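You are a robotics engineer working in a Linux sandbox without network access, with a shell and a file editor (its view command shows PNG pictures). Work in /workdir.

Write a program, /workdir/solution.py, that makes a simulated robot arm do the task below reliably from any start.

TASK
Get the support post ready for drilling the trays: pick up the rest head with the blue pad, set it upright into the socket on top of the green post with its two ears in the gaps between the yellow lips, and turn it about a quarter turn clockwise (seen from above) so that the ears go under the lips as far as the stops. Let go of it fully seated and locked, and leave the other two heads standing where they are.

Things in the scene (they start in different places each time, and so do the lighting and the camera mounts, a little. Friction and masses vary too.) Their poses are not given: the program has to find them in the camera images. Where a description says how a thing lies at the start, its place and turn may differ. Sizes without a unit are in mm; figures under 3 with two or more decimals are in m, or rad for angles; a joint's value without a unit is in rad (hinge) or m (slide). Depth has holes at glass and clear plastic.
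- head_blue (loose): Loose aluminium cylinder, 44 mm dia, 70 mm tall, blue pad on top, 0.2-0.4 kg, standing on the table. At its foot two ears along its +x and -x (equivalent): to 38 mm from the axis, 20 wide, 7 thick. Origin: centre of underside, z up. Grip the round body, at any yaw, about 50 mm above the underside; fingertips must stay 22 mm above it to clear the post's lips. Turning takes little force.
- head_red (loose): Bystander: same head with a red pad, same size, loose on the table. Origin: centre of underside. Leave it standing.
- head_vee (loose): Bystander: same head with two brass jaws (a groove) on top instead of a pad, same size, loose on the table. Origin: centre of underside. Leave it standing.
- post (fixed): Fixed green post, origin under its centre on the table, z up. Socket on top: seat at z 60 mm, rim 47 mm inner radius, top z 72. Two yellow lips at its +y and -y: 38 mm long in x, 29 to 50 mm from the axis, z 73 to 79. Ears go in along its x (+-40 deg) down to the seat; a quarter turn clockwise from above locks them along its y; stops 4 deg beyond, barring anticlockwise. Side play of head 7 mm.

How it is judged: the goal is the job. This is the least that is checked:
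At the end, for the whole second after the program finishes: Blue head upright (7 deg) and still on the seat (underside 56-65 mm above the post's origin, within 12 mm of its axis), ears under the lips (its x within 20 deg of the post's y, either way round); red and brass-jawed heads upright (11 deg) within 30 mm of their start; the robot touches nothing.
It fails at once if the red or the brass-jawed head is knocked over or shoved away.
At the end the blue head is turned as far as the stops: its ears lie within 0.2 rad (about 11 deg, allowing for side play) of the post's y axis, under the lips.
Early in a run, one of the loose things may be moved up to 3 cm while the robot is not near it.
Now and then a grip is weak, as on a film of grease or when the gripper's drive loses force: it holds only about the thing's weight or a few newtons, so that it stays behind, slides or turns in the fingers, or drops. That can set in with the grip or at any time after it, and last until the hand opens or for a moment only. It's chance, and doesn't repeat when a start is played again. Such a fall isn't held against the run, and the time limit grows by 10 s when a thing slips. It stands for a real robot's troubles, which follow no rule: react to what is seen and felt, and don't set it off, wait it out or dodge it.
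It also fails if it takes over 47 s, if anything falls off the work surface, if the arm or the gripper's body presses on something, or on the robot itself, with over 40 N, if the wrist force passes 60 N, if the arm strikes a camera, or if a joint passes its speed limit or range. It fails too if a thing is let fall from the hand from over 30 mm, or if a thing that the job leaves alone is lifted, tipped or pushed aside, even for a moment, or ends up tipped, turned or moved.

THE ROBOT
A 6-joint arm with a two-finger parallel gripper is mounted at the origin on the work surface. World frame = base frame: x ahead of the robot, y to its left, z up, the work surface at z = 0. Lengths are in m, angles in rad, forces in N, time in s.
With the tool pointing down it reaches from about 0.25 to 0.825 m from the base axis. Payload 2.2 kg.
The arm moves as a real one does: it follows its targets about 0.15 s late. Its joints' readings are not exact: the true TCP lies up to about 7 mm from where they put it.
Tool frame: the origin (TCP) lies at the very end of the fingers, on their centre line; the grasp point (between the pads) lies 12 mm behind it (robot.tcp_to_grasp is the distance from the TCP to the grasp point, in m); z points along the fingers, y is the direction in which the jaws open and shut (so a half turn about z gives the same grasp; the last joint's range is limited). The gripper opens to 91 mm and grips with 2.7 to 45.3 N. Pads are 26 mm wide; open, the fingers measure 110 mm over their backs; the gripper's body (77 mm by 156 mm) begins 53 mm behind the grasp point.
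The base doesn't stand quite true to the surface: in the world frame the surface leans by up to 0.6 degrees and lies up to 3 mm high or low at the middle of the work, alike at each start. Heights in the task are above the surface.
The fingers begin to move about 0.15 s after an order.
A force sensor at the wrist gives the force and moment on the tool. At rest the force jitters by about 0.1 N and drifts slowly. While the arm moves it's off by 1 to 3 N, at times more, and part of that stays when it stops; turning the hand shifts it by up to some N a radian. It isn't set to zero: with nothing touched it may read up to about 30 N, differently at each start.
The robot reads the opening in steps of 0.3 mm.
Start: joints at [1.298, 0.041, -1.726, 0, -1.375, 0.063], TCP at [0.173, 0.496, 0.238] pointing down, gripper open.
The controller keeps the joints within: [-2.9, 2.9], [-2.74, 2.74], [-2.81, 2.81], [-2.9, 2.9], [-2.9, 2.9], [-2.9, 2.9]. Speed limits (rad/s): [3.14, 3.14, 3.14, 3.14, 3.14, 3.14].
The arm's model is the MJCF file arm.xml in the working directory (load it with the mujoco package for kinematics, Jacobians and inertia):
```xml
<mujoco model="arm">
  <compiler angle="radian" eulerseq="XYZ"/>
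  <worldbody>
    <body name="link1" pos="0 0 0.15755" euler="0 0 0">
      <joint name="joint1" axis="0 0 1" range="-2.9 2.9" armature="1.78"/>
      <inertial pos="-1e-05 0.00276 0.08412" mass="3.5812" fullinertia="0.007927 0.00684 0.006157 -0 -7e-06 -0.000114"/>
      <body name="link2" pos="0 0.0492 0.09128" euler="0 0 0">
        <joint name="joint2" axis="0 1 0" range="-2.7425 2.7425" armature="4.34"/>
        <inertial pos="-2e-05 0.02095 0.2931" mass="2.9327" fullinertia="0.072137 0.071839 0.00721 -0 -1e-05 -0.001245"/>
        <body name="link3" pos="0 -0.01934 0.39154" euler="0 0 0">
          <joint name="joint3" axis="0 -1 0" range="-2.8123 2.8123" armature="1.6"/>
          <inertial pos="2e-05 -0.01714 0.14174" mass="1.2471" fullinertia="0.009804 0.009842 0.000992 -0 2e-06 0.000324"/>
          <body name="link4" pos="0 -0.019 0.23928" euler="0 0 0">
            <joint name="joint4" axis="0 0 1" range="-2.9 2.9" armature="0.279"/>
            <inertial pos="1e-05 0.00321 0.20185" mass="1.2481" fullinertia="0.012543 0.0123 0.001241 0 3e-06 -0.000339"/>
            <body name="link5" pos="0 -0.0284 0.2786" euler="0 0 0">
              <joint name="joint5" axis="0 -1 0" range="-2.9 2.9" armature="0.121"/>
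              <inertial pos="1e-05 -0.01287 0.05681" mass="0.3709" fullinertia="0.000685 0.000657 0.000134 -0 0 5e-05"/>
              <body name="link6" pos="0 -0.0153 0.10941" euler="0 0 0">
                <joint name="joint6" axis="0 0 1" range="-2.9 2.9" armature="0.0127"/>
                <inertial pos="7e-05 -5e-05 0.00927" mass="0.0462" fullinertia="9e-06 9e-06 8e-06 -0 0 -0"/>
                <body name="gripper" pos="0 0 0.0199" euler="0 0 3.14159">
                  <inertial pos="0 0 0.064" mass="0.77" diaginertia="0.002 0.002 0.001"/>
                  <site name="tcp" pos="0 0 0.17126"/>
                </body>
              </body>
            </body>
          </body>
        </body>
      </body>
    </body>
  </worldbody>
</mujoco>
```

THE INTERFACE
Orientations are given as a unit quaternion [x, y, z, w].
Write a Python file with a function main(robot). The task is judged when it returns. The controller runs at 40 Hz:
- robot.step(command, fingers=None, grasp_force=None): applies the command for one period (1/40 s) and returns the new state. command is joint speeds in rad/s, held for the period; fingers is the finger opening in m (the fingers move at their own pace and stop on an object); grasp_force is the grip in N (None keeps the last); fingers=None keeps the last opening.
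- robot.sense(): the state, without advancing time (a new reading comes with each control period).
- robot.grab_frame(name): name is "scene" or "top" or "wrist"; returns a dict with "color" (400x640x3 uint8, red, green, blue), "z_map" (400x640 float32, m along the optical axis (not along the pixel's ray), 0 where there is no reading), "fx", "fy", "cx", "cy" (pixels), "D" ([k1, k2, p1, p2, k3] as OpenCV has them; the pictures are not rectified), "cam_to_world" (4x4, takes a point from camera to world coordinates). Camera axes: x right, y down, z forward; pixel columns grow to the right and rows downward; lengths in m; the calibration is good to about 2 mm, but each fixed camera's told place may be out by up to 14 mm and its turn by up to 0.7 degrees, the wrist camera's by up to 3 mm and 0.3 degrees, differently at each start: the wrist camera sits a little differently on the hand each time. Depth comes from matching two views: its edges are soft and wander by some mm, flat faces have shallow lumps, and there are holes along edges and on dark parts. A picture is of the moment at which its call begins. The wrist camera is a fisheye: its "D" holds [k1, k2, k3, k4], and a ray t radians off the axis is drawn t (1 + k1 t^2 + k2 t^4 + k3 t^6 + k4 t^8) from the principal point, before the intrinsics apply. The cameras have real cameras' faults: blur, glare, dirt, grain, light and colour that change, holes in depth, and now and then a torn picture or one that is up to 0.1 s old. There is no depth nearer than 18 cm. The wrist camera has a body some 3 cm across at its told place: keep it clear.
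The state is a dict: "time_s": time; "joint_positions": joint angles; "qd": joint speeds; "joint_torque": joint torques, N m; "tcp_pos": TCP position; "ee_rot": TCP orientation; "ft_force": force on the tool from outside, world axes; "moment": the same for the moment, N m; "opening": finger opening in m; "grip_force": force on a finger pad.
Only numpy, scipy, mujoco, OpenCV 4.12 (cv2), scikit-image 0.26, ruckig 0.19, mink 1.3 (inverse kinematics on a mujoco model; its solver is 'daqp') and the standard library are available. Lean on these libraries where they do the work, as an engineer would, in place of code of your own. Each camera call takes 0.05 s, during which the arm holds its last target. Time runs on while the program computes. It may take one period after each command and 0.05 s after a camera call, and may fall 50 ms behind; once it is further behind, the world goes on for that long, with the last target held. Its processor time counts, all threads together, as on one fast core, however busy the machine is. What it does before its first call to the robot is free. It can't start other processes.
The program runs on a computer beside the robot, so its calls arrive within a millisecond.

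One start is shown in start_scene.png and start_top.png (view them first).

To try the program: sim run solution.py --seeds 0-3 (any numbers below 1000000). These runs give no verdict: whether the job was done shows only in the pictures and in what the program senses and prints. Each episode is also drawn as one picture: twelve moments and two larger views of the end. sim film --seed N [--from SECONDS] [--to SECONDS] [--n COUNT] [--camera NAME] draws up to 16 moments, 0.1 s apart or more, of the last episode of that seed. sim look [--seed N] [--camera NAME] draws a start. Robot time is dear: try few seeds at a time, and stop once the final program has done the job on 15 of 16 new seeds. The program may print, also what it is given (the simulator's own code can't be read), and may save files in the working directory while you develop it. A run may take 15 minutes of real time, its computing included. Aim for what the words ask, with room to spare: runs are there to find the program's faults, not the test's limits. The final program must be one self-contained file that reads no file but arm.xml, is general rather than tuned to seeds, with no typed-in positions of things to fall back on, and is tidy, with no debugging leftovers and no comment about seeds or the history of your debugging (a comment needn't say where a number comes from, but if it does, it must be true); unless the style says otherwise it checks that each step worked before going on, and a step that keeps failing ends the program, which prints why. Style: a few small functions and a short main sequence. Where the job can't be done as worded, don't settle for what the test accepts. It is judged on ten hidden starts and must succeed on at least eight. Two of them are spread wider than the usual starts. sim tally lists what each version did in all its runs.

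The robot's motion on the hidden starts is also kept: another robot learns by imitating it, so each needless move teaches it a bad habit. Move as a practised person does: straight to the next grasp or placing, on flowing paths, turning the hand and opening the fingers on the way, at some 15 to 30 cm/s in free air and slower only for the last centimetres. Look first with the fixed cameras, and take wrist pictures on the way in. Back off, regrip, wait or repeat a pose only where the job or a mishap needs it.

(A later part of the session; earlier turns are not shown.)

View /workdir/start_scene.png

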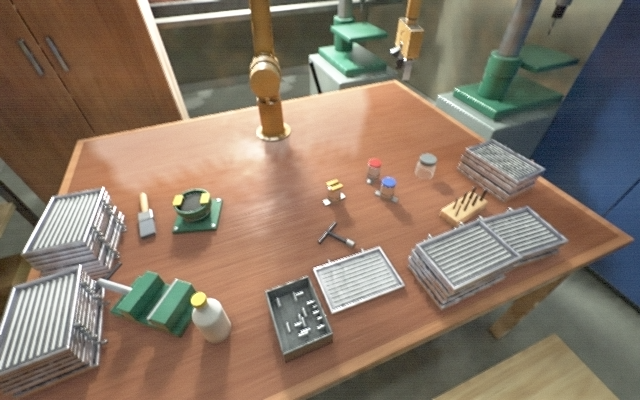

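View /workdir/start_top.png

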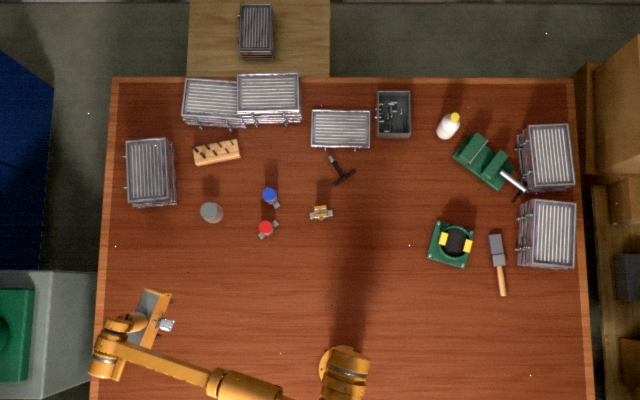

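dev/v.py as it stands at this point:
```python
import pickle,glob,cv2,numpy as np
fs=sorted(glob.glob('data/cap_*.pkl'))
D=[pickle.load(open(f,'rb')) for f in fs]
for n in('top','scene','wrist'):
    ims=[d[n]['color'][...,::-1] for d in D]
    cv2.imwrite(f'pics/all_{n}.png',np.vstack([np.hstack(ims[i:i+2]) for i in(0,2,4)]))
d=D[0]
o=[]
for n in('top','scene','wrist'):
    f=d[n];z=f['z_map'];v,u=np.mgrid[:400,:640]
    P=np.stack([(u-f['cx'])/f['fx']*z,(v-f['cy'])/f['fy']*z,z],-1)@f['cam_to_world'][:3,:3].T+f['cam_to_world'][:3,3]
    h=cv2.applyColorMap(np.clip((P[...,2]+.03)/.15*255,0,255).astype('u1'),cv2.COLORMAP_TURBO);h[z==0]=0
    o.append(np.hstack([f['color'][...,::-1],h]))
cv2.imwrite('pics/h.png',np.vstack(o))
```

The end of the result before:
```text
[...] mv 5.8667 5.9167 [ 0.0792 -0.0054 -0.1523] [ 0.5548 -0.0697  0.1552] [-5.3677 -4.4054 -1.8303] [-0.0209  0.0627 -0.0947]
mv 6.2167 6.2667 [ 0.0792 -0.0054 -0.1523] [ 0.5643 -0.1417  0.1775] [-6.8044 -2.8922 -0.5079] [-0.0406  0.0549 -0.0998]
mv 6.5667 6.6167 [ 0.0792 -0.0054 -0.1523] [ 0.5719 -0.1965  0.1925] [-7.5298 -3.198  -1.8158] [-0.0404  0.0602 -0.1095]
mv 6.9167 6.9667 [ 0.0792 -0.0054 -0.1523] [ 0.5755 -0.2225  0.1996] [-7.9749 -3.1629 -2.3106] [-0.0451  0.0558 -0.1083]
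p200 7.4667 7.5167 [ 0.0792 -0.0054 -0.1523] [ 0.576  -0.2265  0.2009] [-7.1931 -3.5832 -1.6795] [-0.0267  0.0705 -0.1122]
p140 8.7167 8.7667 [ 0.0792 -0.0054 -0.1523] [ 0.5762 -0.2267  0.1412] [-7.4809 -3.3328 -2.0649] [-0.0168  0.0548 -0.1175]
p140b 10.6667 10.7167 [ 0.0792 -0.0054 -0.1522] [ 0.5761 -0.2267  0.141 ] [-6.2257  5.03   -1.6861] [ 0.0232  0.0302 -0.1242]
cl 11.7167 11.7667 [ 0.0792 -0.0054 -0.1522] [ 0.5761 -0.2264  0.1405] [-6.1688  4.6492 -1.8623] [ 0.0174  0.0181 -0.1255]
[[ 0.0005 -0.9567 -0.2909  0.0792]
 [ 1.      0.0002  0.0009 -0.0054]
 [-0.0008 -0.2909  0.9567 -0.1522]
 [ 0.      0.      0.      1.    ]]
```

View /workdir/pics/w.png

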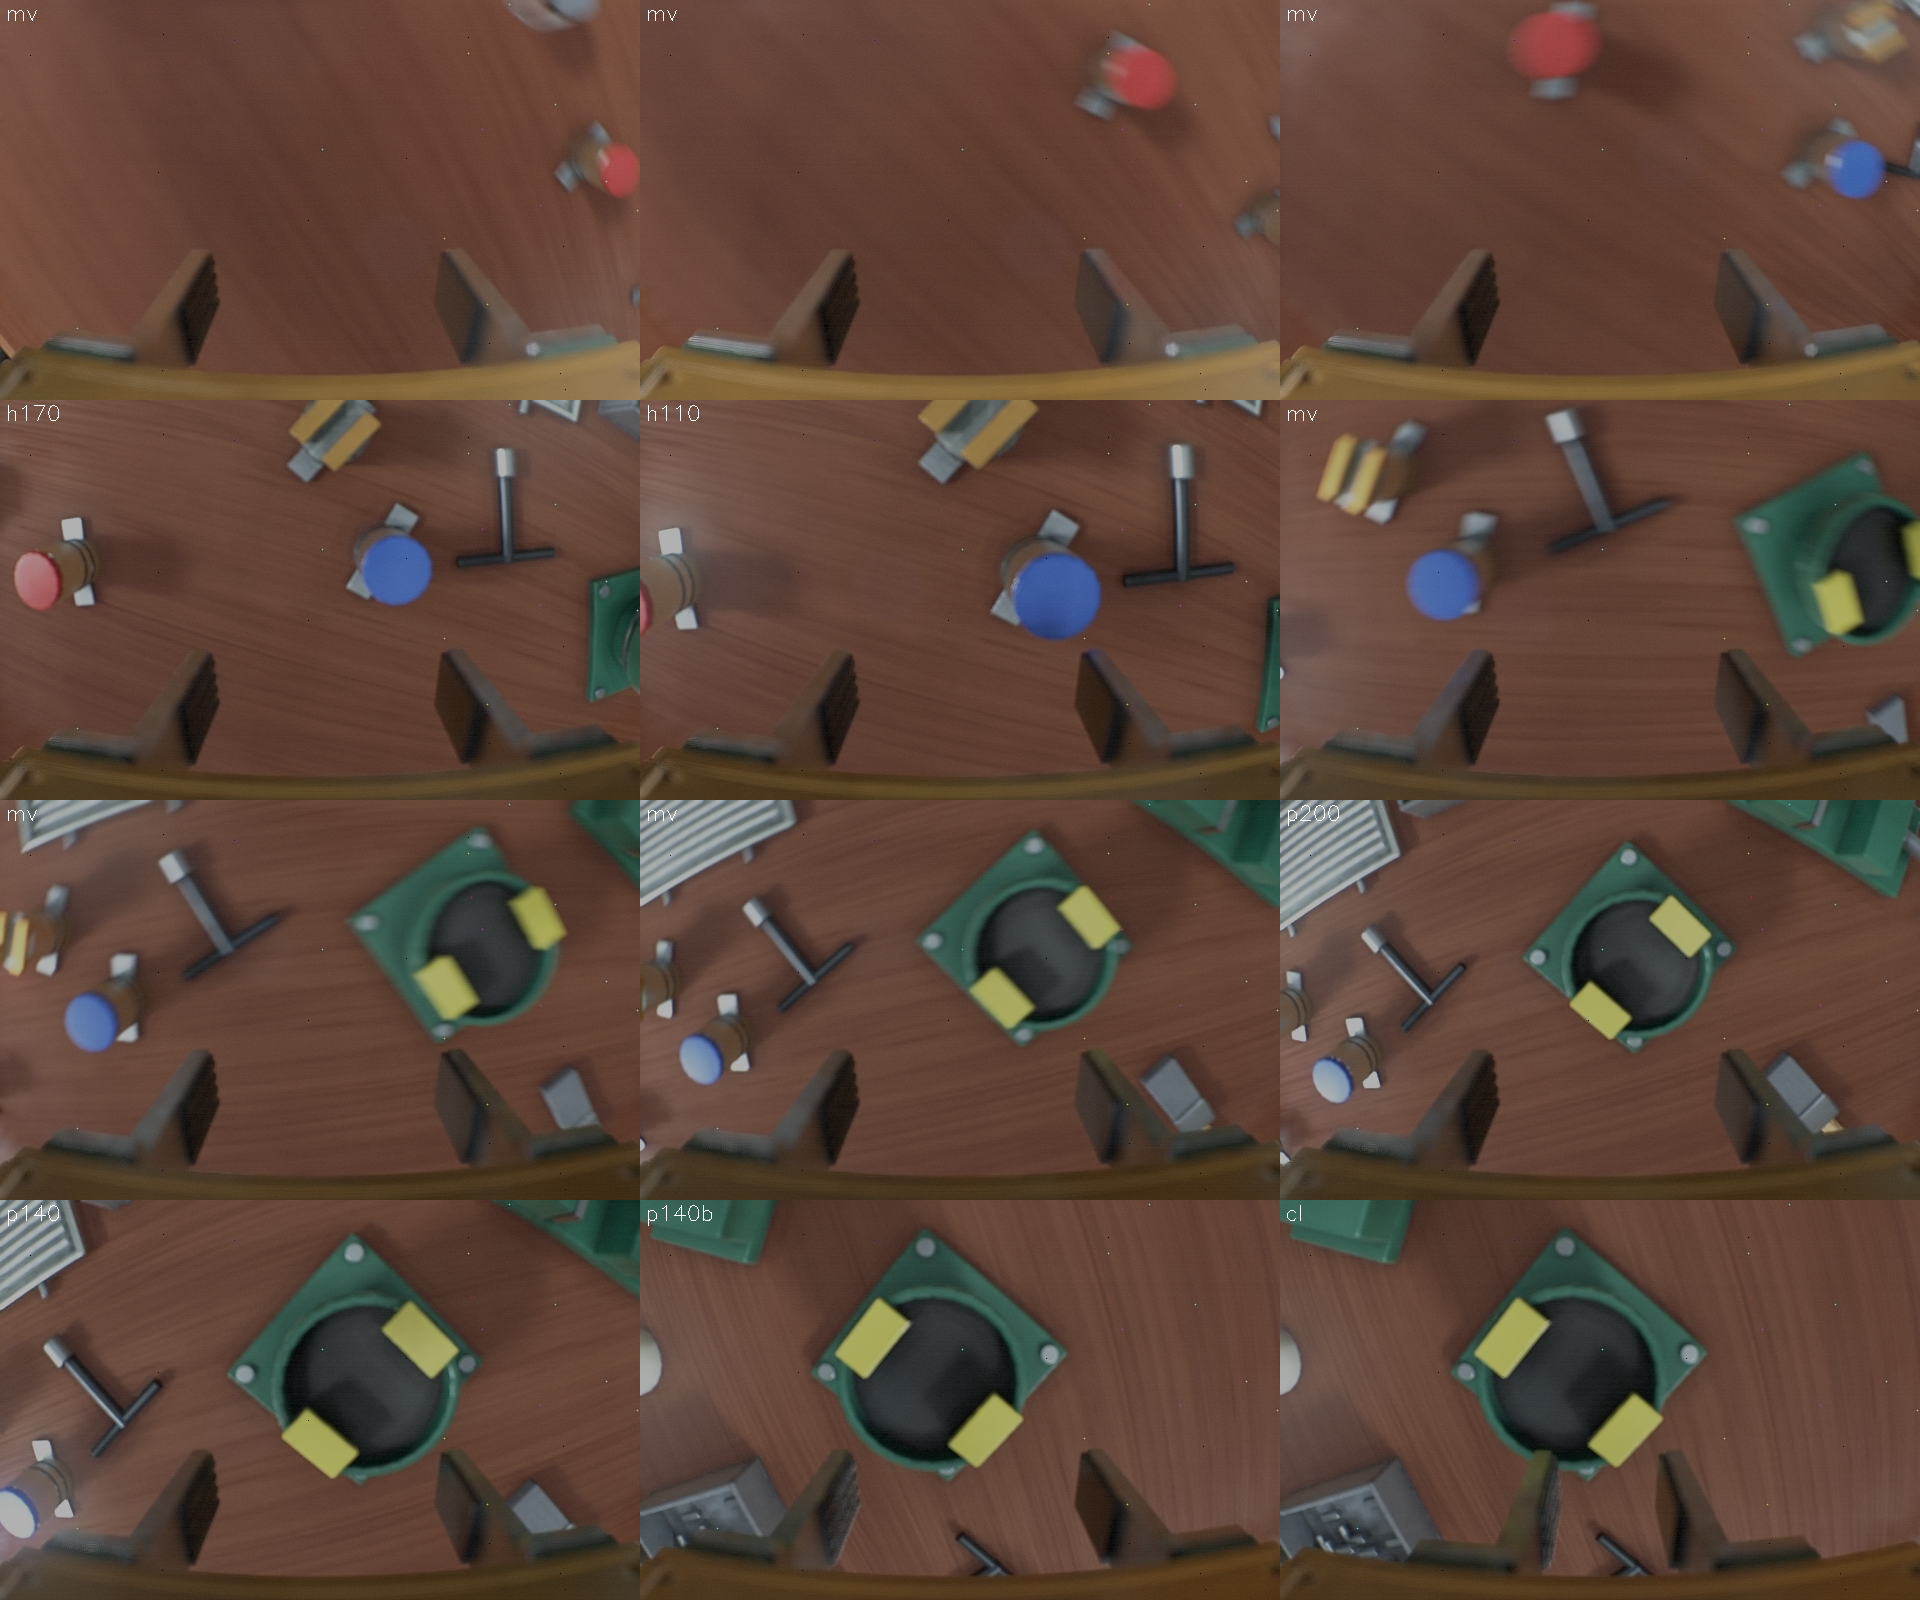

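```bash
cd /workdir; cat > dev/v3.py <<'E'
import pickle,glob,cv2,numpy as np
log,fr,f,b,p=pickle.load(open(sorted(glob.glob('data/probe_*'))[-1],'rb'))
np.set_printoptions(precision=4,suppress=True,linewidth=200)
v,u=np.mgrid[:400,:640]; o=[]
for t,s,g,s2 in fr:
    K=np.array([[g['fx'],0,g['cx']],[0,g['fy'],g['cy']],[0,0,1]])
    n=cv2.fisheye.undistortPoints(np.stack([u,v],-1).reshape(-1,1,2).astype('f8'),K,g['D']).reshape(400,640,2)
    T=g['cam_to_world'];ray=np.dstack([n,np.ones((400,640))])@T[:3,:3].T;z=g['z_map']
    P=ray*z[...,None]+T[:3,3];c=g['color'].astype(float)
    br=(c[...,2]-c[...,0])/(c[...,2]+c[...,0]+10)
    out=[t,s['tcp_pos']]
    for name,m in(('blue',br>.15),('yel',(c[...,1]>1.4*c[...,2])&(c[...,0]>.85*c[...,1])&(c[...,1]>.9*c[...,0])&(v<300))):
        m=cv2.morphologyEx(m.astype('u1'),cv2.MORPH_OPEN,np.ones((5,5)));e=(cv2.erode(m,np.ones((9,9)))>0)&(z>0)
        if e.sum()>50:
            h=np.median(P[e][:,2]);Q=ray*((h-T[2,3])/ray[...,2:])+T[:3,3]
            pts=Q[m>0][:,:2].astype('f4');cc,r=cv2.minEnclosingCircle(pts)
            out+=[name,np.array([*cc,h,r])]
    print(*out,'tbl',np.median(P[z>0][:,2]).round(4))
    if t in('h170','h110','p200','p140'):
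        h=cv2.applyColorMap(np.clip((P[...,2]+.02)/.11*255,0,255).astype('u1'),cv2.COLORMAP_TURBO);h[z==0]=0;o.append(h)
cv2.imwrite('pics/h.png',np.vstack([np.hstack(o[:2]),np.hstack(o[2:])]))
E
python dev/v3.py
```

View /workdir/pics/h.png

```text
mv [0.1738 0.4947 0.2384] tbl 0.01
mv [0.1972 0.4673 0.234 ] tbl 0.0096
mv [0.2562 0.3985 0.2235] tbl 0.0088
mv [0.3416 0.2979 0.2078] tbl 0.0076
mv [0.426  0.1899 0.1886] blue [0.5468 0.0424 0.0748 0.0274] tbl 0.0067
mv [0.4934 0.1092 0.1762] blue [ 0.5385 -0.0575  0.0744  0.1235] tbl 0.0061
mv [0.5291 0.0717 0.1714] blue [ 0.5432 -0.1094  0.0199  0.1564] tbl 0.0059
h170 [0.5358 0.0662 0.1709] blue [ 0.5543 -0.1131  0.026   0.1599] tbl 0.0059
h110 [0.5363 0.066  0.1111] blue [ 0.5576 -0.0534  0.0743  0.1095] tbl 0.0057
mv [0.5363 0.0647 0.111 ] blue [ 0.5574 -0.0543  0.0743  0.1105] tbl 0.0057
mv [0.5354 0.0459 0.1112] blue [ 0.5579 -0.0599  0.0741  0.1154] tbl 0.0055
mv [ 0.5445 -0.0009  0.13  ] blue [ 0.5632 -0.0807  0.0732  0.1354] tbl 0.0052
mv [ 0.5548 -0.0697  0.1552] blue [ 0.5528 -0.1382  0.0156  0.2209] yel [ 0.6108 -0.0892  0.0812  0.2009] tbl 0.0049
mv [ 0.5643 -0.1417  0.1775] blue [ 0.6261 -0.1779  0.0237  0.2788] yel [ 0.6172 -0.1137  0.0811  0.1932] tbl 0.0045
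mv [ 0.5719 -0.1965  0.1925] blue [ 0.6239 -0.2187  0.0312  0.3066] yel [ 0.5649 -0.2657  0.0812  0.0669] tbl 0.0042
mv [ 0.5755 -0.2225  0.1996] blue [ 0.6208 -0.2404  0.0416  0.3107] yel [ 0.5869 -0.2527  0.0812  0.0536] tbl 0.004
p200 [ 0.576  -0.2265  0.2009] blue [ 0.615  -0.2432  0.0395  0.3113] yel [ 0.5866 -0.2529  0.0812  0.0534] tbl 0.004
p140 [ 0.5762 -0.2267  0.1412] blue [ 0.6175 -0.2129  0.0229  0.3038] yel [ 0.5872 -0.2527  0.0811  0.0533] tbl 0.0039
p140b [ 0.5761 -0.2267  0.141 ] blue [ 0.6307 -0.339   0.0666  0.1445] yel [ 0.5889 -0.2549  0.0811  0.0532] tbl 0.003
cl [ 0.5761 -0.2264  0.1405] blue [ 0.6303 -0.3388  0.066   0.1444] yel [ 0.5984 -0.2494  0.081   0.0577] tbl 0.003
```

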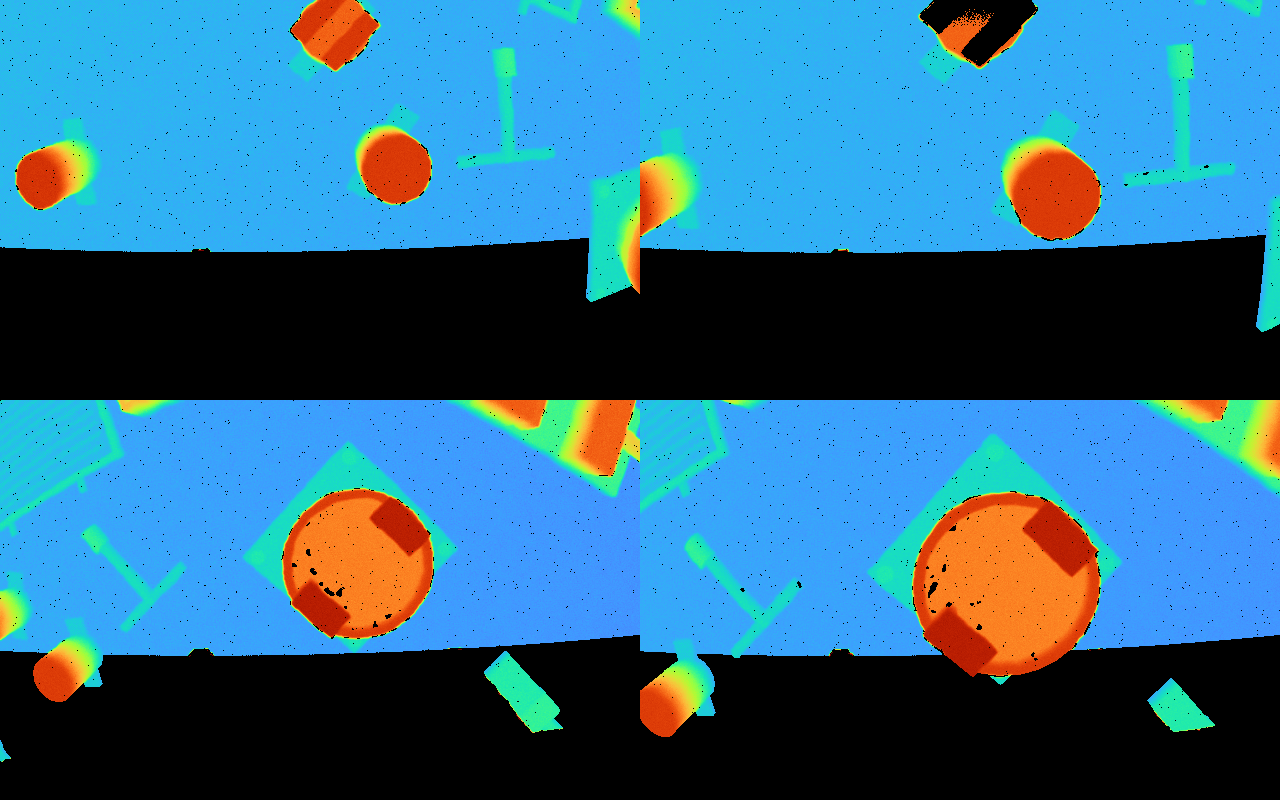

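```bash
cd /workdir; cat > solution.py <<'E'
"""Set the blue rest head into the post's bayonet socket and lock it with a quarter turn."""
from dataclasses import dataclass
from itertools import combinations

import cv2
import mink
import mujoco
import numpy as np
import ruckig
from scipy.optimize import least_squares
from scipy.spatial.transform import Rotation
from skimage.measure import label, regionprops

cv2.setNumThreads(1)

DT = 1 / 40
X, Y, Z, YAW, TILT = range(5)  # a hand pose: TCP place, heading of the tool's x, lean about its y

# The parts, in m; heights are above each part's origin.
HEAD_RADIUS, HEAD_HEIGHT, EAR_TOP = 0.022, 0.070, 0.007
SEAT, RIM_TOP, LIP_TOP = 0.060, 0.072, 0.079
LIP_SPACING = 0.079
STOP_ANGLE = np.radians(94)

TIP_HEIGHT = 0.036  # fingertips above the head's underside when gripping
OPENING, GRIP = 0.068, 22.0
FAST, NEAR, CREEP = 0.28, 0.14, 0.015  # m/s
TOUCH_FORCE, STOP_TORQUE = 5.0, 0.15
ATTEMPTS = 5


class Mishap(Exception):
    """A step did not work."""


@dataclass
class Part:
    """A part's origin and the heading of its x axis."""
    pos: np.ndarray
    yaw: float = 0.0


def wrap(angle, period=2 * np.pi):
    return (angle + period / 2) % period - period / 2


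def turned(xy, yaw):
    """Points as seen from a frame with the given heading."""
    c, s = np.cos(yaw), np.sin(yaw)
    return xy @ np.array([[c, -s], [s, c]])


def distance(points, centre):
    return np.hypot(points[..., X] - centre[X], points[..., Y] - centre[Y])


# ---------------------------------------------------------------- seeing

class View:
    """One picture, as world points and colour masks."""
    rays = {}

    def __init__(self, name, frame):
        stride = 2 if name == "wrist" else 1
        if name not in self.rays:
            self.rays[name] = self.pixel_rays(frame, stride, fisheye=name == "wrist")
        self.cam = frame["cam_to_world"]
        self.cam_rays = self.rays[name]
        depth = frame["z_map"][::stride, ::stride]
        self.points = cv2.transform(self.cam_rays * depth[..., None], self.cam[:3])
        self.points[depth == 0] = np.nan
        colour = cv2.blur(frame["color"], (3, 3))[::stride, ::stride].astype(np.float32)
        r, g, b = cv2.split(colour)
        self.blue = (b > 1.25 * r + 8) & (b > 1.15 * g + 5)
        self.yellow = (g > 1.25 * b + 10) & (g > 0.75 * r) & (r > 0.8 * g)
        self.green = (g > 1.15 * r) & (g > b)

    @staticmethod
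    def pixel_rays(frame, stride, fisheye):
        height, width = frame["z_map"].shape
        grid = np.dstack(np.meshgrid(np.arange(0, width, stride), np.arange(0, height, stride)))
        matrix = np.array([[frame["fx"], 0, frame["cx"]], [0, frame["fy"], frame["cy"]], [0, 0, 1]])
        undistort = cv2.fisheye.undistortPoints if fisheye else cv2.undistortPoints
        flat = undistort(grid.reshape(-1, 1, 2).astype(np.float32), matrix, frame["D"])
        return np.dstack([flat.reshape(grid.shape), np.ones(grid.shape[:2], np.float32)])

    def level(self):
        """Make heights count from the work surface, and drop what is out of the arm's reach."""
        self.points[~(distance(self.points, (0, 0)) < 0.85)] = np.nan
        sample = self.points[::6, ::6].reshape(-1, 3)
        plane = np.zeros(3)
        for band in (0.04, 0.015, 0.008):
            flat = sample[abs(sample[:, Z] - sample[:, :Z] @ plane[:2] - plane[2]) < band]
            plane = np.linalg.lstsq(np.c_[flat[:, :Z], np.ones(len(flat))], flat[:, Z])[0]
        self.points[..., Z] -= self.points[..., :Z] @ plane[:2] + plane[2]
        return self

    def between(self, low, high):
        return (self.points[..., Z] > low) & (self.points[..., Z] < high)

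    def around(self, centre, radius):
        return self.points[distance(self.points, centre) < radius]

    def blobs(self, mask, min_pixels):
        """The mean points of a mask's connected patches, largest patch first."""
        patches = sorted(regionprops(label(mask)), key=lambda patch: -patch.area)
        return [self.points[tuple(p.coords.T)].mean(axis=0) for p in patches if p.area >= min_pixels]


def spot_head(view):
    """Rough place of the standing blue head in a levelled view."""
    pads = view.blobs(view.blue & view.between(0.04, 0.10), 20)
    return Part(np.r_[pads[0][:Z], 0]) if pads else None


def spot_post(view):
    """Rough pose of the post in a levelled view: two lips, properly spaced, amid green."""
    green = view.points[view.green & view.between(-0.01, 0.09)]
    best, most = None, 30
    for a, b in combinations(view.blobs(view.yellow & view.between(0.05, 0.11), 15), 2):
        middle, (dx, dy, _) = (a + b) / 2, b - a
        support = np.sum(distance(green, middle) < 0.075)
        if abs(np.hypot(dx, dy) - LIP_SPACING) < 0.015 and support > most:
            best, most = Part(np.r_[middle[:Z], 0], np.arctan2(-dx, dy)), support
    return best


def bar_heading(on, off, half_width):
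    """Heading of the bar through the origin that covers most `on` and fewest `off` points."""
    angles = np.radians(np.arange(0, 180, 2))
    normals = np.array([-np.sin(angles), np.cos(angles)])
    hits, misses = ((abs(xy @ normals) < half_width).sum(axis=0) for xy in (on, off))
    score = np.maximum(hits - misses, 0)
    if score.max() < 20:
        return None
    return np.angle(np.sum(np.exp(2j * angles[score > 0.9 * score.max()]))) / 2


def ear_heading(view, foot):
    """Heading of the ears of the head standing at `foot`, if they show."""
    ring = view.around(foot, 0.037) - foot
    ring = ring[distance(ring, (0, 0)) > 0.026]
    on, off = abs(ring[:, Z] - EAR_TOP) < 0.003, abs(ring[:, Z]) < 0.003
    return bar_heading(ring[on, :Z], ring[off, :Z], 0.010)


def measure_head(view, guess):
    """The standing blue head near `guess` in a wrist view; its yaw is None if no ear shows."""
    blue = view.points[view.blue & (distance(view.points, guess.pos) < 0.09)]
    blue = blue[abs(blue[:, Z] - guess.pos[Z] - HEAD_HEIGHT) < 0.03]
    if len(blue) < 30:
        return None
    centre = np.median(blue, axis=0)
    for reach in (0.035, 0.028):
        top = view.around(centre, reach)
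        centre[Z] = np.median(top[abs(top[:, Z] - centre[Z]) < 0.01, Z])
        top = top[abs(top[:, Z] - centre[Z]) < 0.003]
        if len(top) < 100:
            return None
        outline = cv2.moments(cv2.convexHull(top[:, :Z] * 1000))
        centre[:Z] = np.array([outline["m10"], outline["m01"]]) / outline["m00"] / 1000
    if abs(np.sqrt(outline["m00"] / np.pi) / 1000 - HEAD_RADIUS) > 0.002:
        return None
    foot = centre - [0, 0, HEAD_HEIGHT]
    return Part(foot, ear_heading(view, foot))


def measure_post(view, guess):
    """The post near `guess` in a wrist view: its axis from the rim, its heading from the lips."""
    near = (distance(view.points, guess.pos) < 0.09) & view.between(0.05, 0.10)
    lips, green = view.points[near & view.yellow], view.points[near & view.green]
    if len(lips) < 100:
        return None
    floor = np.median(lips[:, Z]) - LIP_TOP
    rim = green[abs(green[:, Z] - floor - RIM_TOP) < 0.002]
    if len(rim) < 100:
        return None
    rim = rim[::len(rim) // 200 + 1].astype(float)
    fit = least_squares(lambda c: distance(rim, c) - c[2], [*guess.pos[:Z], 0.05], loss="soft_l1", f_scale=0.003)
    if not 0.047 < fit.x[2] < 0.054 or np.median(abs(fit.fun)) > 0.003:
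        return None
    origin = np.r_[fit.x[:Z], floor]
    ring = view.around(origin, 0.046) - origin
    ring = ring[distance(ring, (0, 0)) > 0.034]
    on, off = abs(ring[:, Z] - LIP_TOP) < 0.003, abs(ring[:, Z] - SEAT) < 0.003
    heading = bar_heading(ring[on, :Z], ring[off, :Z], 0.019)
    return None if heading is None else Part(origin, heading - np.pi / 2)


def pad_in_hand(view, mount, depth):
    """Centre of the blue pad in the tool frame, were it at `depth` along the tool's z."""
    patches = regionprops(label(view.blue))
    if not patches:
        return None
    pixels = max(patches, key=lambda patch: patch.area).coords
    rays = view.cam_rays[tuple(pixels.T)] @ mount[:3, :3].T
    flat = mount[:Z, 3] + rays[:, :Z] / rays[:, Z:] * (depth - mount[Z, 3])
    centre, radius = cv2.minEnclosingCircle(flat.astype(np.float32))
    return np.r_[centre, depth], radius, len(pixels)


# ---------------------------------------------------------------- moving

def hand_rotation(pose):
    return Rotation.from_euler("ZYX", [pose[YAW], pose[TILT], np.pi]).as_matrix()


class Arm:
    """Moves the hand along a sum of jerk-limited straight strokes; overlapping ones blend."""

    def __init__(self, robot):
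        self.robot = robot
        model = mujoco.MjModel.from_xml_path("arm.xml")
        self.joints = mink.Configuration(model)
        self.task = mink.FrameTask("tcp", "site", position_cost=1.0, orientation_cost=0.3)
        speeds = {model.joint(i).name: 2.6 for i in range(model.njnt)}
        self.limits = [mink.ConfigurationLimit(model, min_distance_from_limits=0.04),
                       mink.VelocityLimit(model, speeds)]
        self.planner = ruckig.Ruckig(1)
        self.state = robot.sense()
        self.joints.update(self.state["joint_positions"])
        self.goal = np.r_[self.tcp, self.state["joint_positions"][0] - self.state["joint_positions"][5], 0]
        self.strokes, self.clock = [], 0.0
        self.fingers(self.state["opening"])

    tcp = property(lambda self: self.state["tcp_pos"])
    force = property(lambda self: self.state["ft_force"])
    moment = property(lambda self: self.state["moment"])
    opening = property(lambda self: self.state["opening"])
    rotation = property(lambda self: Rotation.from_quat(self.state["ee_rot"]).as_matrix())

    @property
    def yaw(self):
        side = self.rotation[:, Y]
        return self.goal[YAW] + wrap(np.arctan2(side[X], -side[Y]) - self.goal[YAW])

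    @property
    def to_go(self):
        """The part of the strokes that has not been commanded yet."""
        return sum((step * (1 - profile.at_time(min(self.clock - start, profile.duration))[0][0])
                    for start, step, profile in self.strokes), np.zeros(5))

    @property
    def time_left(self):
        return max([start + profile.duration - self.clock for start, _, profile in self.strokes], default=0)

    def fingers(self, opening):
        self.wanted_opening = opening

    def move(self, speed=FAST, spin=1.3, **target):
        """Add a stroke that takes the goal to the given `xy`, `z`, `yaw` and `tilt`."""
        goal = self.goal.copy()
        for name, value in target.items():
            goal[{"xy": slice(Z), "z": Z, "yaw": YAW, "tilt": TILT}[name]] = value
        step, self.goal = goal - self.goal, goal
        length, angle = np.linalg.norm(step[:YAW]) + 1e-6, np.linalg.norm(step[YAW:]) + 1e-6
        request, profile = ruckig.InputParameter(1), ruckig.Trajectory(1)
        request.target_position = [1]
        request.max_velocity = [min(speed / length, spin / angle, 5)]
        request.max_acceleration = [min(0.8 / length, 5 / angle, 50)]
        request.max_jerk = [min(5 / length, 30 / angle, 1000)]
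        self.planner.calculate(request, profile)
        self.strokes.append((self.clock, step, profile))

    def halt(self):
        """Stop, and go back to where the lagging arm is now."""
        self.goal, self.strokes = self.goal - self.to_go, []
        self.move(xy=self.tcp[:Z], z=self.tcp[Z], yaw=self.yaw)

    def tick(self, advance=DT):
        self.clock += advance
        self.strokes = [s for s in self.strokes if s[0] + s[2].duration > self.clock]
        pose = self.goal - self.to_go
        self.task.set_target(mink.SE3.from_rotation_and_translation(
            mink.SO3.from_matrix(hand_rotation(pose)), pose[:YAW]))
        speeds = mink.solve_ik(self.joints, [self.task], DT, "daqp", damping=1e-6, limits=self.limits)
        self.joints.integrate_inplace(speeds, DT)
        self.state = self.robot.step(speeds, fingers=self.wanted_opening, grasp_force=GRIP)

    def run(self, until=lambda: False, timeout=np.inf):
        """Go on until the condition holds (True) or the time or, without one, the strokes end (False)."""
        end = self.clock + (self.time_left if timeout == np.inf else timeout)
        while not until():
            if self.clock >= end:
                return False
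            self.tick()
        return True

    def look(self, camera="wrist"):
        """Take a picture; the steps before and after it make up for the target it holds."""
        self.tick(2 * DT)
        view = View(camera, self.robot.grab_frame(camera))
        self.clock += DT
        return view


# ---------------------------------------------------------------- the job

def grip_heading(view, head, wanted):
    """The hand heading nearest to `wanted` at which fingers and palm have room beside the head."""
    things = view.around(head.pos, 0.11) - head.pos
    things = things[(distance(things, (0, 0)) > 0.036) & (things[:, Z] > 0.025) & (things[:, Z] < 0.2)]
    things = things[::len(things) // 400 + 1]
    outline = np.where(things[:, Z:] < 0.088, [0.015, OPENING / 2 + 0.010], [0.039, 0.078])

    def cost(yaw):
        gaps = np.linalg.norm(np.maximum(abs(turned(things[:, :Z], yaw)) - outline, 0), axis=1)
        gap = np.sort(np.r_[gaps, np.ones(4)])[3]
        return abs(yaw - wanted) + 200 * max(0.018 - gap, 0)

    return min(wanted + np.radians(np.arange(-90, 91, 10)), key=cost)


def survey(arm):
    """Find the head and the post with the fixed cameras, and a heading for the grip."""
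    head = post = None
    for camera in ("top", "top", "scene") * 2:
        view = arm.look(camera).level()
        post = post or spot_post(view)
        if head is None and (head := spot_head(view)):
            heading = grip_heading(view, head, np.arctan2(head.pos[Y], head.pos[X]) + 0.3)
        if head and post:
            return head, post, heading
    raise Mishap(f"the fixed cameras do not show the {'post' if head else 'blue head'}")


def reach(arm, head, heading):
    """Bring the open fingers around the head, measuring it on the way in."""
    arm.fingers(OPENING)
    arm.move(xy=head.pos[:Z], z=head.pos[Z] + HEAD_HEIGHT + 0.05, yaw=heading)
    ears, tries = None, 0
    for gap in (0.16, 0.08, 0.025):
        arm.run(lambda: distance(arm.to_go, (0, 0)) < gap)
        view = arm.look()
        if seen := measure_head(view, head):
            head, ears = seen, ears if seen.yaw is None else seen.yaw
            arm.move(xy=head.pos[:Z], yaw=grip_heading(view, head, arm.goal[YAW]))
        print("head", gap, seen, arm.goal)
    while seen is None or ears is None:
        if (tries := tries + 1) > 5:
            raise Mishap("the wrist camera does not show the head and its ears")
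        arm.run(timeout=0.15)
        if seen := measure_head(arm.look(), head):
            head, ears = seen, ears if seen.yaw is None else seen.yaw
            arm.move(xy=head.pos[:Z])
    arm.run(lambda: distance(arm.to_go, (0, 0)) < 0.012 and abs(arm.to_go[YAW]) < 0.2)
    arm.move(NEAR, z=head.pos[Z] + TIP_HEIGHT)
    free = arm.force[Z]
    if arm.run(lambda: arm.force[Z] - free > 2 * TOUCH_FORCE):
        raise Mishap("the fingers met something on the way down")
    return Part(head.pos, ears)


def close(arm):
    arm.fingers(0.0)
    arm.run(lambda: arm.state["grip_force"] > 0.7 * GRIP, timeout=0.8)
    if abs(arm.opening - 2 * HEAD_RADIUS) > 0.004:
        raise Mishap(f"the fingers closed to {arm.opening * 1000:.0f} mm, not on the head")


def main(robot):
    arm = Arm(robot)
    view = arm.look()
    tool = np.eye(4); tool[:3, :3] = arm.rotation; tool[:3, 3] = arm.tcp
    mount = np.linalg.inv(tool) @ view.cam
    head, post, heading = survey(arm)
    print(head, post, heading)
    head = reach(arm, head, heading)
    close(arm)
    tips = arm.tcp[Z] - head.pos[Z]
    ears = head.yaw - arm.yaw
    held = pad_in_hand(arm.look(), mount, tips - HEAD_HEIGHT)
    print("t", arm.state["time_s"], "tips", tips, held)
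    arm.move(z=LIP_TOP + 0.028 + tips)
    arm.run(lambda: arm.to_go[Z] < 0.045)
    yaw = arm.goal[YAW] + wrap(post.yaw - ears - arm.goal[YAW], np.pi)
    if yaw < np.arctan2(post.pos[Y], post.pos[X]) - 0.6:
        yaw += np.pi
    arm.move(xy=post.pos[:Z], yaw=yaw)
    while True:
        view = arm.look()
        seen = measure_post(view, post)
        print(arm.state["time_s"], arm.opening, arm.state["grip_force"], seen, pad_in_hand(view, mount, tips - HEAD_HEIGHT))
        if seen:
            post = seen
            yaw = arm.goal[YAW] + wrap(post.yaw - ears - arm.goal[YAW], np.pi)
            offset = hand_rotation(np.r_[0, 0, 0, yaw, 0]) @ held[0]
            arm.move(xy=post.pos[:Z] - offset[:Z], yaw=yaw)
        if distance(arm.to_go, (0, 0)) < 0.015:
            break
        arm.run(timeout=0.15)
    arm.run(lambda: distance(arm.to_go, (0, 0)) < 0.002 and abs(arm.to_go[YAW]) < 0.1)
    seat = post.pos[Z] + SEAT + tips
    free = arm.force[Z]
    touch = lambda: arm.force[Z] - free > TOUCH_FORCE
    arm.move(0.08, z=seat + 0.003)
    arm.run(lambda: touch() or arm.time_left < 0.15)
    arm.move(CREEP, z=seat - 0.008)
    print("touch", arm.run(touch), arm.tcp[Z] - seat, arm.state["time_s"])
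    arm.halt()
    start, free = arm.goal[YAW], arm.moment[Z]
    stop = lambda: arm.moment[Z] - free > STOP_TORQUE
    arm.move(z=arm.goal[Z] + 0.001, yaw=start - STOP_ANGLE + 0.2)
    arm.run(lambda: stop() or arm.time_left < 0.25)
    arm.move(spin=0.35, yaw=start - STOP_ANGLE - 0.5)
    print("stop", arm.run(stop), np.degrees(start - arm.yaw), arm.state["time_s"])
    arm.halt()
    arm.fingers(OPENING)
    arm.run(lambda: arm.opening > 0.052, timeout=1)
    arm.move(NEAR, z=post.pos[Z] + 0.18)
    arm.run()
    view = arm.look()
    print(measure_head(view, Part(post.pos + [0, 0, SEAT])), measure_post(view, post))
E
cat > dev/wrap.py <<'E'

_main = main
def main(robot):
    import pickle, time, traceback
    np.set_printoptions(precision=4, suppress=True, linewidth=200)
    class P:
        tcp_to_grasp = robot.tcp_to_grasp
        log = []; fr = []
        def sense(s): return robot.sense()
        def step(s, c, fingers=None, grasp_force=None):
            if s.log: fingers, grasp_force = HOOK(s.log[-1][1], fingers, grasp_force)
            r = robot.step(c, fingers=fingers, grasp_force=grasp_force); s.log.append((np.array(c), r, fingers)); return r
        def grab_frame(s, n):
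            st = robot.sense(); f = robot.grab_frame(n); s.fr.append((n, st, f)); return f
    p = P()
    try: _main(p)
    except Exception: print(traceback.format_exc())
    name = 'data/run_%d.pkl' % (time.time_ns() // 1000000 % 10**8)
    print('end', robot.sense()['time_s'], name)
    pickle.dump((p.log, p.fr), open(name, 'wb'))
def HOOK(s, f, g): return f, g
E
cat > dev/go.sh <<'E'
cd /workdir; cat solution.py dev/wrap.py $2 > dev/t.py; sim run dev/t.py --seeds $1
E
cat > dev/off.py <<'E'
import sys,pickle,glob,time; sys.path.insert(0,'.')
from solution import *
np.set_printoptions(precision=4,suppress=True,linewidth=200)
for f in sorted(glob.glob('data/cap_*')):
    d=pickle.load(open(f,'rb'))
    for n in('top','scene'):
        t=time.time();v=View(n,d[n]).level();h=spot_head(v);print(n,h,spot_post(v),h and grip_heading(v,h,.5),round(time.time()-t,3))
log,fr,f,b,p=pickle.load(open(sorted(glob.glob('data/probe_*'))[-1],'rb'))
for tag,s,g,_ in fr:
    t=time.time();v=View('wrist',g);print(tag,measure_head(v,Part(b*[1,1,0])),measure_post(v,Part(p*[1,1,0])),round(time.time()-t,3))
E
python dev/off.py
```

```text
top Part(pos=array([0.6639, 0.1174, 0.    ], dtype=float32), yaw=0.0) Part(pos=array([ 0.4338, -0.3523,  0.    ], dtype=float32), yaw=np.float32(2.656044)) 0.5 2.709
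scene Part(pos=array([0.6477, 0.1207, 0.    ], dtype=float32), yaw=0.0) Part(pos=array([ 0.416 , -0.3444,  0.    ], dtype=float32), yaw=np.float32(2.6581378)) 0.5 1.119
top Part(pos=array([0.5521, 0.1309, 0.    ], dtype=float32), yaw=0.0) Part(pos=array([ 0.4374, -0.2841,  0.    ], dtype=float32), yaw=np.float32(-3.0450158)) 0.5 0.031
scene Part(pos=array([0.5555, 0.1417, 0.    ], dtype=float32), yaw=0.0) None 0.5 0.033
top None Part(pos=array([ 0.4854, -0.2332,  0.    ], dtype=float32), yaw=np.float32(-0.5872221)) None 0.023
scene Part(pos=array([0.5749, 0.1385, 0.    ], dtype=float32), yaw=0.0) None 0.5 0.029
top Part(pos=array([0.5355, 0.0652, 0.    ], dtype=float32), yaw=0.0) Part(pos=array([ 0.577, -0.229,  0.   ], dtype=float32), yaw=np.float32(-2.5971055)) 0.5 0.033
scene Part(pos=array([0.5546, 0.0402, 0.    ], dtype=float32), yaw=0.0) Part(pos=array([ 0.5932, -0.2543,  0.    ], dtype=float32), yaw=np.float32(0.5025462)) 0.5 0.031
top Part(pos=array([ 0.436 , -0.0391,  0.    ], dtype=float32), yaw=0.0) Part(pos=array([ 0.5881, -0.1516,  0.    ], dtype=float32), yaw=np.float32(2.5950482)) 0.5 0.035
scene Part(pos=array([ 0.4474, -0.0403,  0.    ], dtype=float32), yaw=0.0) None 0.5 0.034
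top Part(pos=array([0.5501, 0.2395, 0.    ], dtype=float32), yaw=0.0) Part(pos=array([ 0.5691, -0.2532,  0.    ], dtype=float32), yaw=np.float32(2.8730578)) 0.5 0.349
scene None Part(pos=array([ 0.5748, -0.2557,  0.    ], dtype=float32), yaw=np.float32(2.9078257)) None 0.037
mv None None 0.493
mv None None 0.004
mv None None 0.004
mv None None 0.004
mv Part(pos=array([0.5462, 0.0429, 0.0047]), yaw=np.float64(-0.20943951023931953)) None 0.028
mv Part(pos=array([0.5469, 0.0426, 0.0045]), yaw=np.float64(-0.20943951023931953)) None 0.01
mv Part(pos=array([0.5701, 0.0323, 0.0045]), yaw=np.float64(-0.20943951023931953)) None 0.01
h170 Part(pos=array([0.5702, 0.0323, 0.0045]), yaw=np.float64(-0.22689280275926282)) None 0.016
h110 Part(pos=array([0.5703, 0.0327, 0.0043]), yaw=np.float64(-0.22689280275926282)) None 0.011
mv Part(pos=array([0.5705, 0.0326, 0.0043]), yaw=np.float64(-0.22689280275926282)) None 0.012
mv Part(pos=array([0.5704, 0.0324, 0.0043]), yaw=np.float64(-0.22689280275926282)) None 0.011
mv Part(pos=array([0.5706, 0.0319, 0.0042]), yaw=np.float64(-0.20943951023931953)) None 0.01
mv Part(pos=array([0.5703, 0.0312, 0.004 ]), yaw=np.float64(-0.20943951023931953)) Part(pos=array([ 0.587 , -0.2505,  0.0011]), yaw=np.float64(-2.600540585471551)) 0.027
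mv Part(pos=array([0.5707, 0.0311, 0.0037]), yaw=np.float64(-0.20943951023931953)) Part(pos=array([ 0.587 , -0.2516,  0.0016]), yaw=np.float64(-2.6179938779914944)) 0.018
mv Part(pos=array([0.5703, 0.0303, 0.0037]), yaw=np.float64(-0.1570796326794897)) Part(pos=array([ 0.5872, -0.2526,  0.0018]), yaw=np.float64(-2.6179938779914944)) 0.018
mv Part(pos=array([0.5703, 0.0306, 0.0038]), yaw=np.float64(-0.1570796326794897)) Part(pos=array([ 0.5872, -0.2528,  0.0018]), yaw=np.float64(-2.6179938779914944)) 0.02
p200 Part(pos=array([0.5705, 0.0304, 0.0037]), yaw=np.float64(-0.1396263401595464)) Part(pos=array([ 0.5872, -0.2529,  0.0018]), yaw=np.float64(-2.6179938779914944)) 0.018
p140 Part(pos=array([0.5704, 0.0292, 0.0034]), yaw=np.float64(-0.1570796326794897)) Part(pos=array([ 0.5878, -0.2528,  0.0018]), yaw=np.float64(-2.6179938779914944)) 0.017
p140b None Part(pos=array([ 0.589 , -0.255 ,  0.0018]), yaw=np.float64(-2.6179938779914944)) 0.014
cl None Part(pos=array([ 0.5892, -0.2551,  0.0018]), yaw=np.float64(-2.6179938779914944)) 0.014
```

```bash
cd /workdir; cat > dev/c.py <<'E'
import sys,pickle,glob,time; sys.path.insert(0,'.')
from solution import *
o=[]
for f in sorted(glob.glob('data/cap_*')):
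    d=pickle.load(open(f,'rb'));row=[]
    h=spot_head(View('top',d['top']).level()) or spot_head(View('scene',d['scene']).level())
    for n in('top','scene'):
        v=View(n,d[n]).level();c=d[n]['color']
        m=(distance(v.points,h.pos)<.045)&v.between(.055,.1)
        vv,uu=[int(x.mean()) for x in np.nonzero(m)]
        print(n,m.sum(),np.median(c[m],0),(m&v.blue).sum(),(v.blue&v.between(.04,.1)).sum())
        row.append(cv2.resize(c[vv-20:vv+20,uu-20:uu+20,::-1],None,fx=5,fy=5,interpolation=0))
    o.append(np.vstack(row))
cv2.imwrite('pics/h.png',np.hstack(o))
E
python dev/c.py; bash dev/go.sh 0-1
```

View /workdir/pics/h.png

```text
top 128 [ 54.  76. 148.] 113 124
scene 157 [118. 144. 205.] 117 117
top 109 [ 71. 105. 197.] 109 135
scene 121 [122. 143. 206.] 85 85
top 128 [112. 100. 131.] 0 0
scene 138 [116.5 130.5 192. ] 103 103
top 134 [ 96. 145. 255.] 128 139
scene 105 [119. 149. 221.] 93 111
top 124 [ 56.  83. 148.] 112 123
scene 122 [158.5 165.  211. ] 43 43
top 110 [ 71. 108. 218.] 107 134
scene 119 [183. 185. 215.] 0 0
seed 0: ran (12.17 s, 0.07 s of it while the program computed)
  peaks (forces smoothed over 0.04 s; joint_speed as a share of its limit): {'wrist_N': 13.55, 'joint_speed': 0.41}
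  printed:
    Part(pos=array([0.5756, 0.1379, 0.    ], dtype=float32), yaw=0.0) Part(pos=array([ 0.4851, -0.2333,  0.    ], dtype=float32), yaw=np.float32(-0.57938874)) 0.5351382493972778
    head 0.16 None [0.5756 0.1379 0.12   0.5351 0.    ]
    head 0.08 None [0.5756 0.1379 0.12   0.5351 0.    ]
    head 0.025 None [0.5756 0.1379 0.12   0.5351 0.    ]
    t 4.45 tips 0.03712820489006819 (array([-0.002 ,  0.0019, -0.0329]), 0.024973182007670403, 451)
    5.0 0.043434 21.996274888515472 None (array([-0.002 ,  0.0019, -0.0329]), 0.024973182007670403, 450)
    5.225 0.043434 21.996523439884186 None (array([-0.0017,  0.0019, -0.0329]), 0.024840978905558586, 779)
    5.45 0.043434 21.9962677359581 None (array([-0.0046, -0.0009, -0.0329]), 0.02831893414258957, 949)
    5.675 0.043434 21.99600040912628 None (array([-0.0041, -0.0008, -0.0329]), 0.027927367016673088, 531)
    5.9 0.043434 21.995547115802765 None (array([-0.0014,  0.0021, -0.0329]), 0.024476826190948486, 449)
    6.125 0.043434 21.99587345123291 None (array([-0.0011,  0.0017, -0.0329]), 0.02412627823650837, 416)
    6.35 0.043434 21.99584573507309 None (array([ 0.0074, -0.0054, -0.0329]), 0.019870523363351822, 223)
    6.575 0.043434 21.995628476142883 None (array([ 0.0066, -0.004 , -0.0329]), 0.02058449760079384, 271)
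    touch True 0.0015050872748076372 7.8
    stop True 87.13945780673002 9.6
    None None
    end 10.875 data/run_22716838.pkl
seed 1: ran (14.32 s, 0.17 s of it while the program computed)
  peaks (forces smoothed over 0.04 s; joint_speed as a share of its limit): {'wrist_N': 1.94, 'joint_speed': 0.45}
  printed:
    Part(pos=array([0.5358, 0.0657, 0.    ], dtype=float32), yaw=0.0) Part(pos=array([ 0.5767, -0.2294,  0.    ], dtype=float32), yaw=np.float32(-2.599605)) 0.42199331521987915
    head 0.16 Part(pos=array([0.5458, 0.043 , 0.0045]), yaw=np.float64(-0.20943951023931953)) [ 0.5458  0.043   0.12   -0.1016  0.    ]
    head 0.08 Part(pos=array([0.5467, 0.0428, 0.0044]), yaw=np.float64(-0.20943951023931953)) [ 0.5467  0.0428  0.12   -0.1016  0.    ]
    head 0.025 Part(pos=array([0.5704, 0.0329, 0.0043]), yaw=np.float64(-0.22689280275926282)) [ 0.5704  0.0329  0.12   -0.1016  0.    ]
    t 4.3667 tips 0.037140285350925936 (array([-0.0044, -0.0057, -0.0329]), 0.029875336214900017, 3047)
    4.9417 0.041724000000000004 0.04291152348741889 None (array([ 0.0146, -0.0008, -0.0329]), 0.02235342562198639, 2162)
    5.1667 0.0017100000000000001 0.0 None (array([ 0.0321, -0.004 , -0.0329]), 0.01328085083514452, 1190)
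    5.3917 0.000342 0.0 None (array([ 0.0347, -0.0175, -0.0329]), 0.012445466592907906, 1183)
    5.6167 0.000342 0.0 Part(pos=array([ 0.5872, -0.2513,  0.0014]), yaw=np.float64(-2.652900463031381)) (array([ 0.0421, -0.0466, -0.0329]), 0.012480207718908787, 1063)
    5.8417 0.000342 0.0 Part(pos=array([ 0.5865, -0.2515,  0.0017]), yaw=np.float64(-2.652900463031381)) (array([ 0.0583, -0.0762, -0.0329]), 0.012855960056185722, 919)
    6.0667 0.000342 0.0 Part(pos=array([ 0.5863, -0.2521,  0.0017]), yaw=np.float64(-2.6179938779914944)) (array([ 0.0823, -0.106 , -0.0329]), 0.012980135157704353, 663)
    touch False -0.005835064561302242 7.7417
    stop False 121.50212883531563 11.2667
    None Part(pos=array([ 0.5892, -0.2546,  0.0019]), yaw=np.float64(-2.5830872929516078))
    end 13.0167 data/run_22720443.pkl
seed 0 drawn, picture: /workdir/pics/film_9_0.png
seed 1 drawn, picture: /workdir/pics/film_9_1.png
2 run
```

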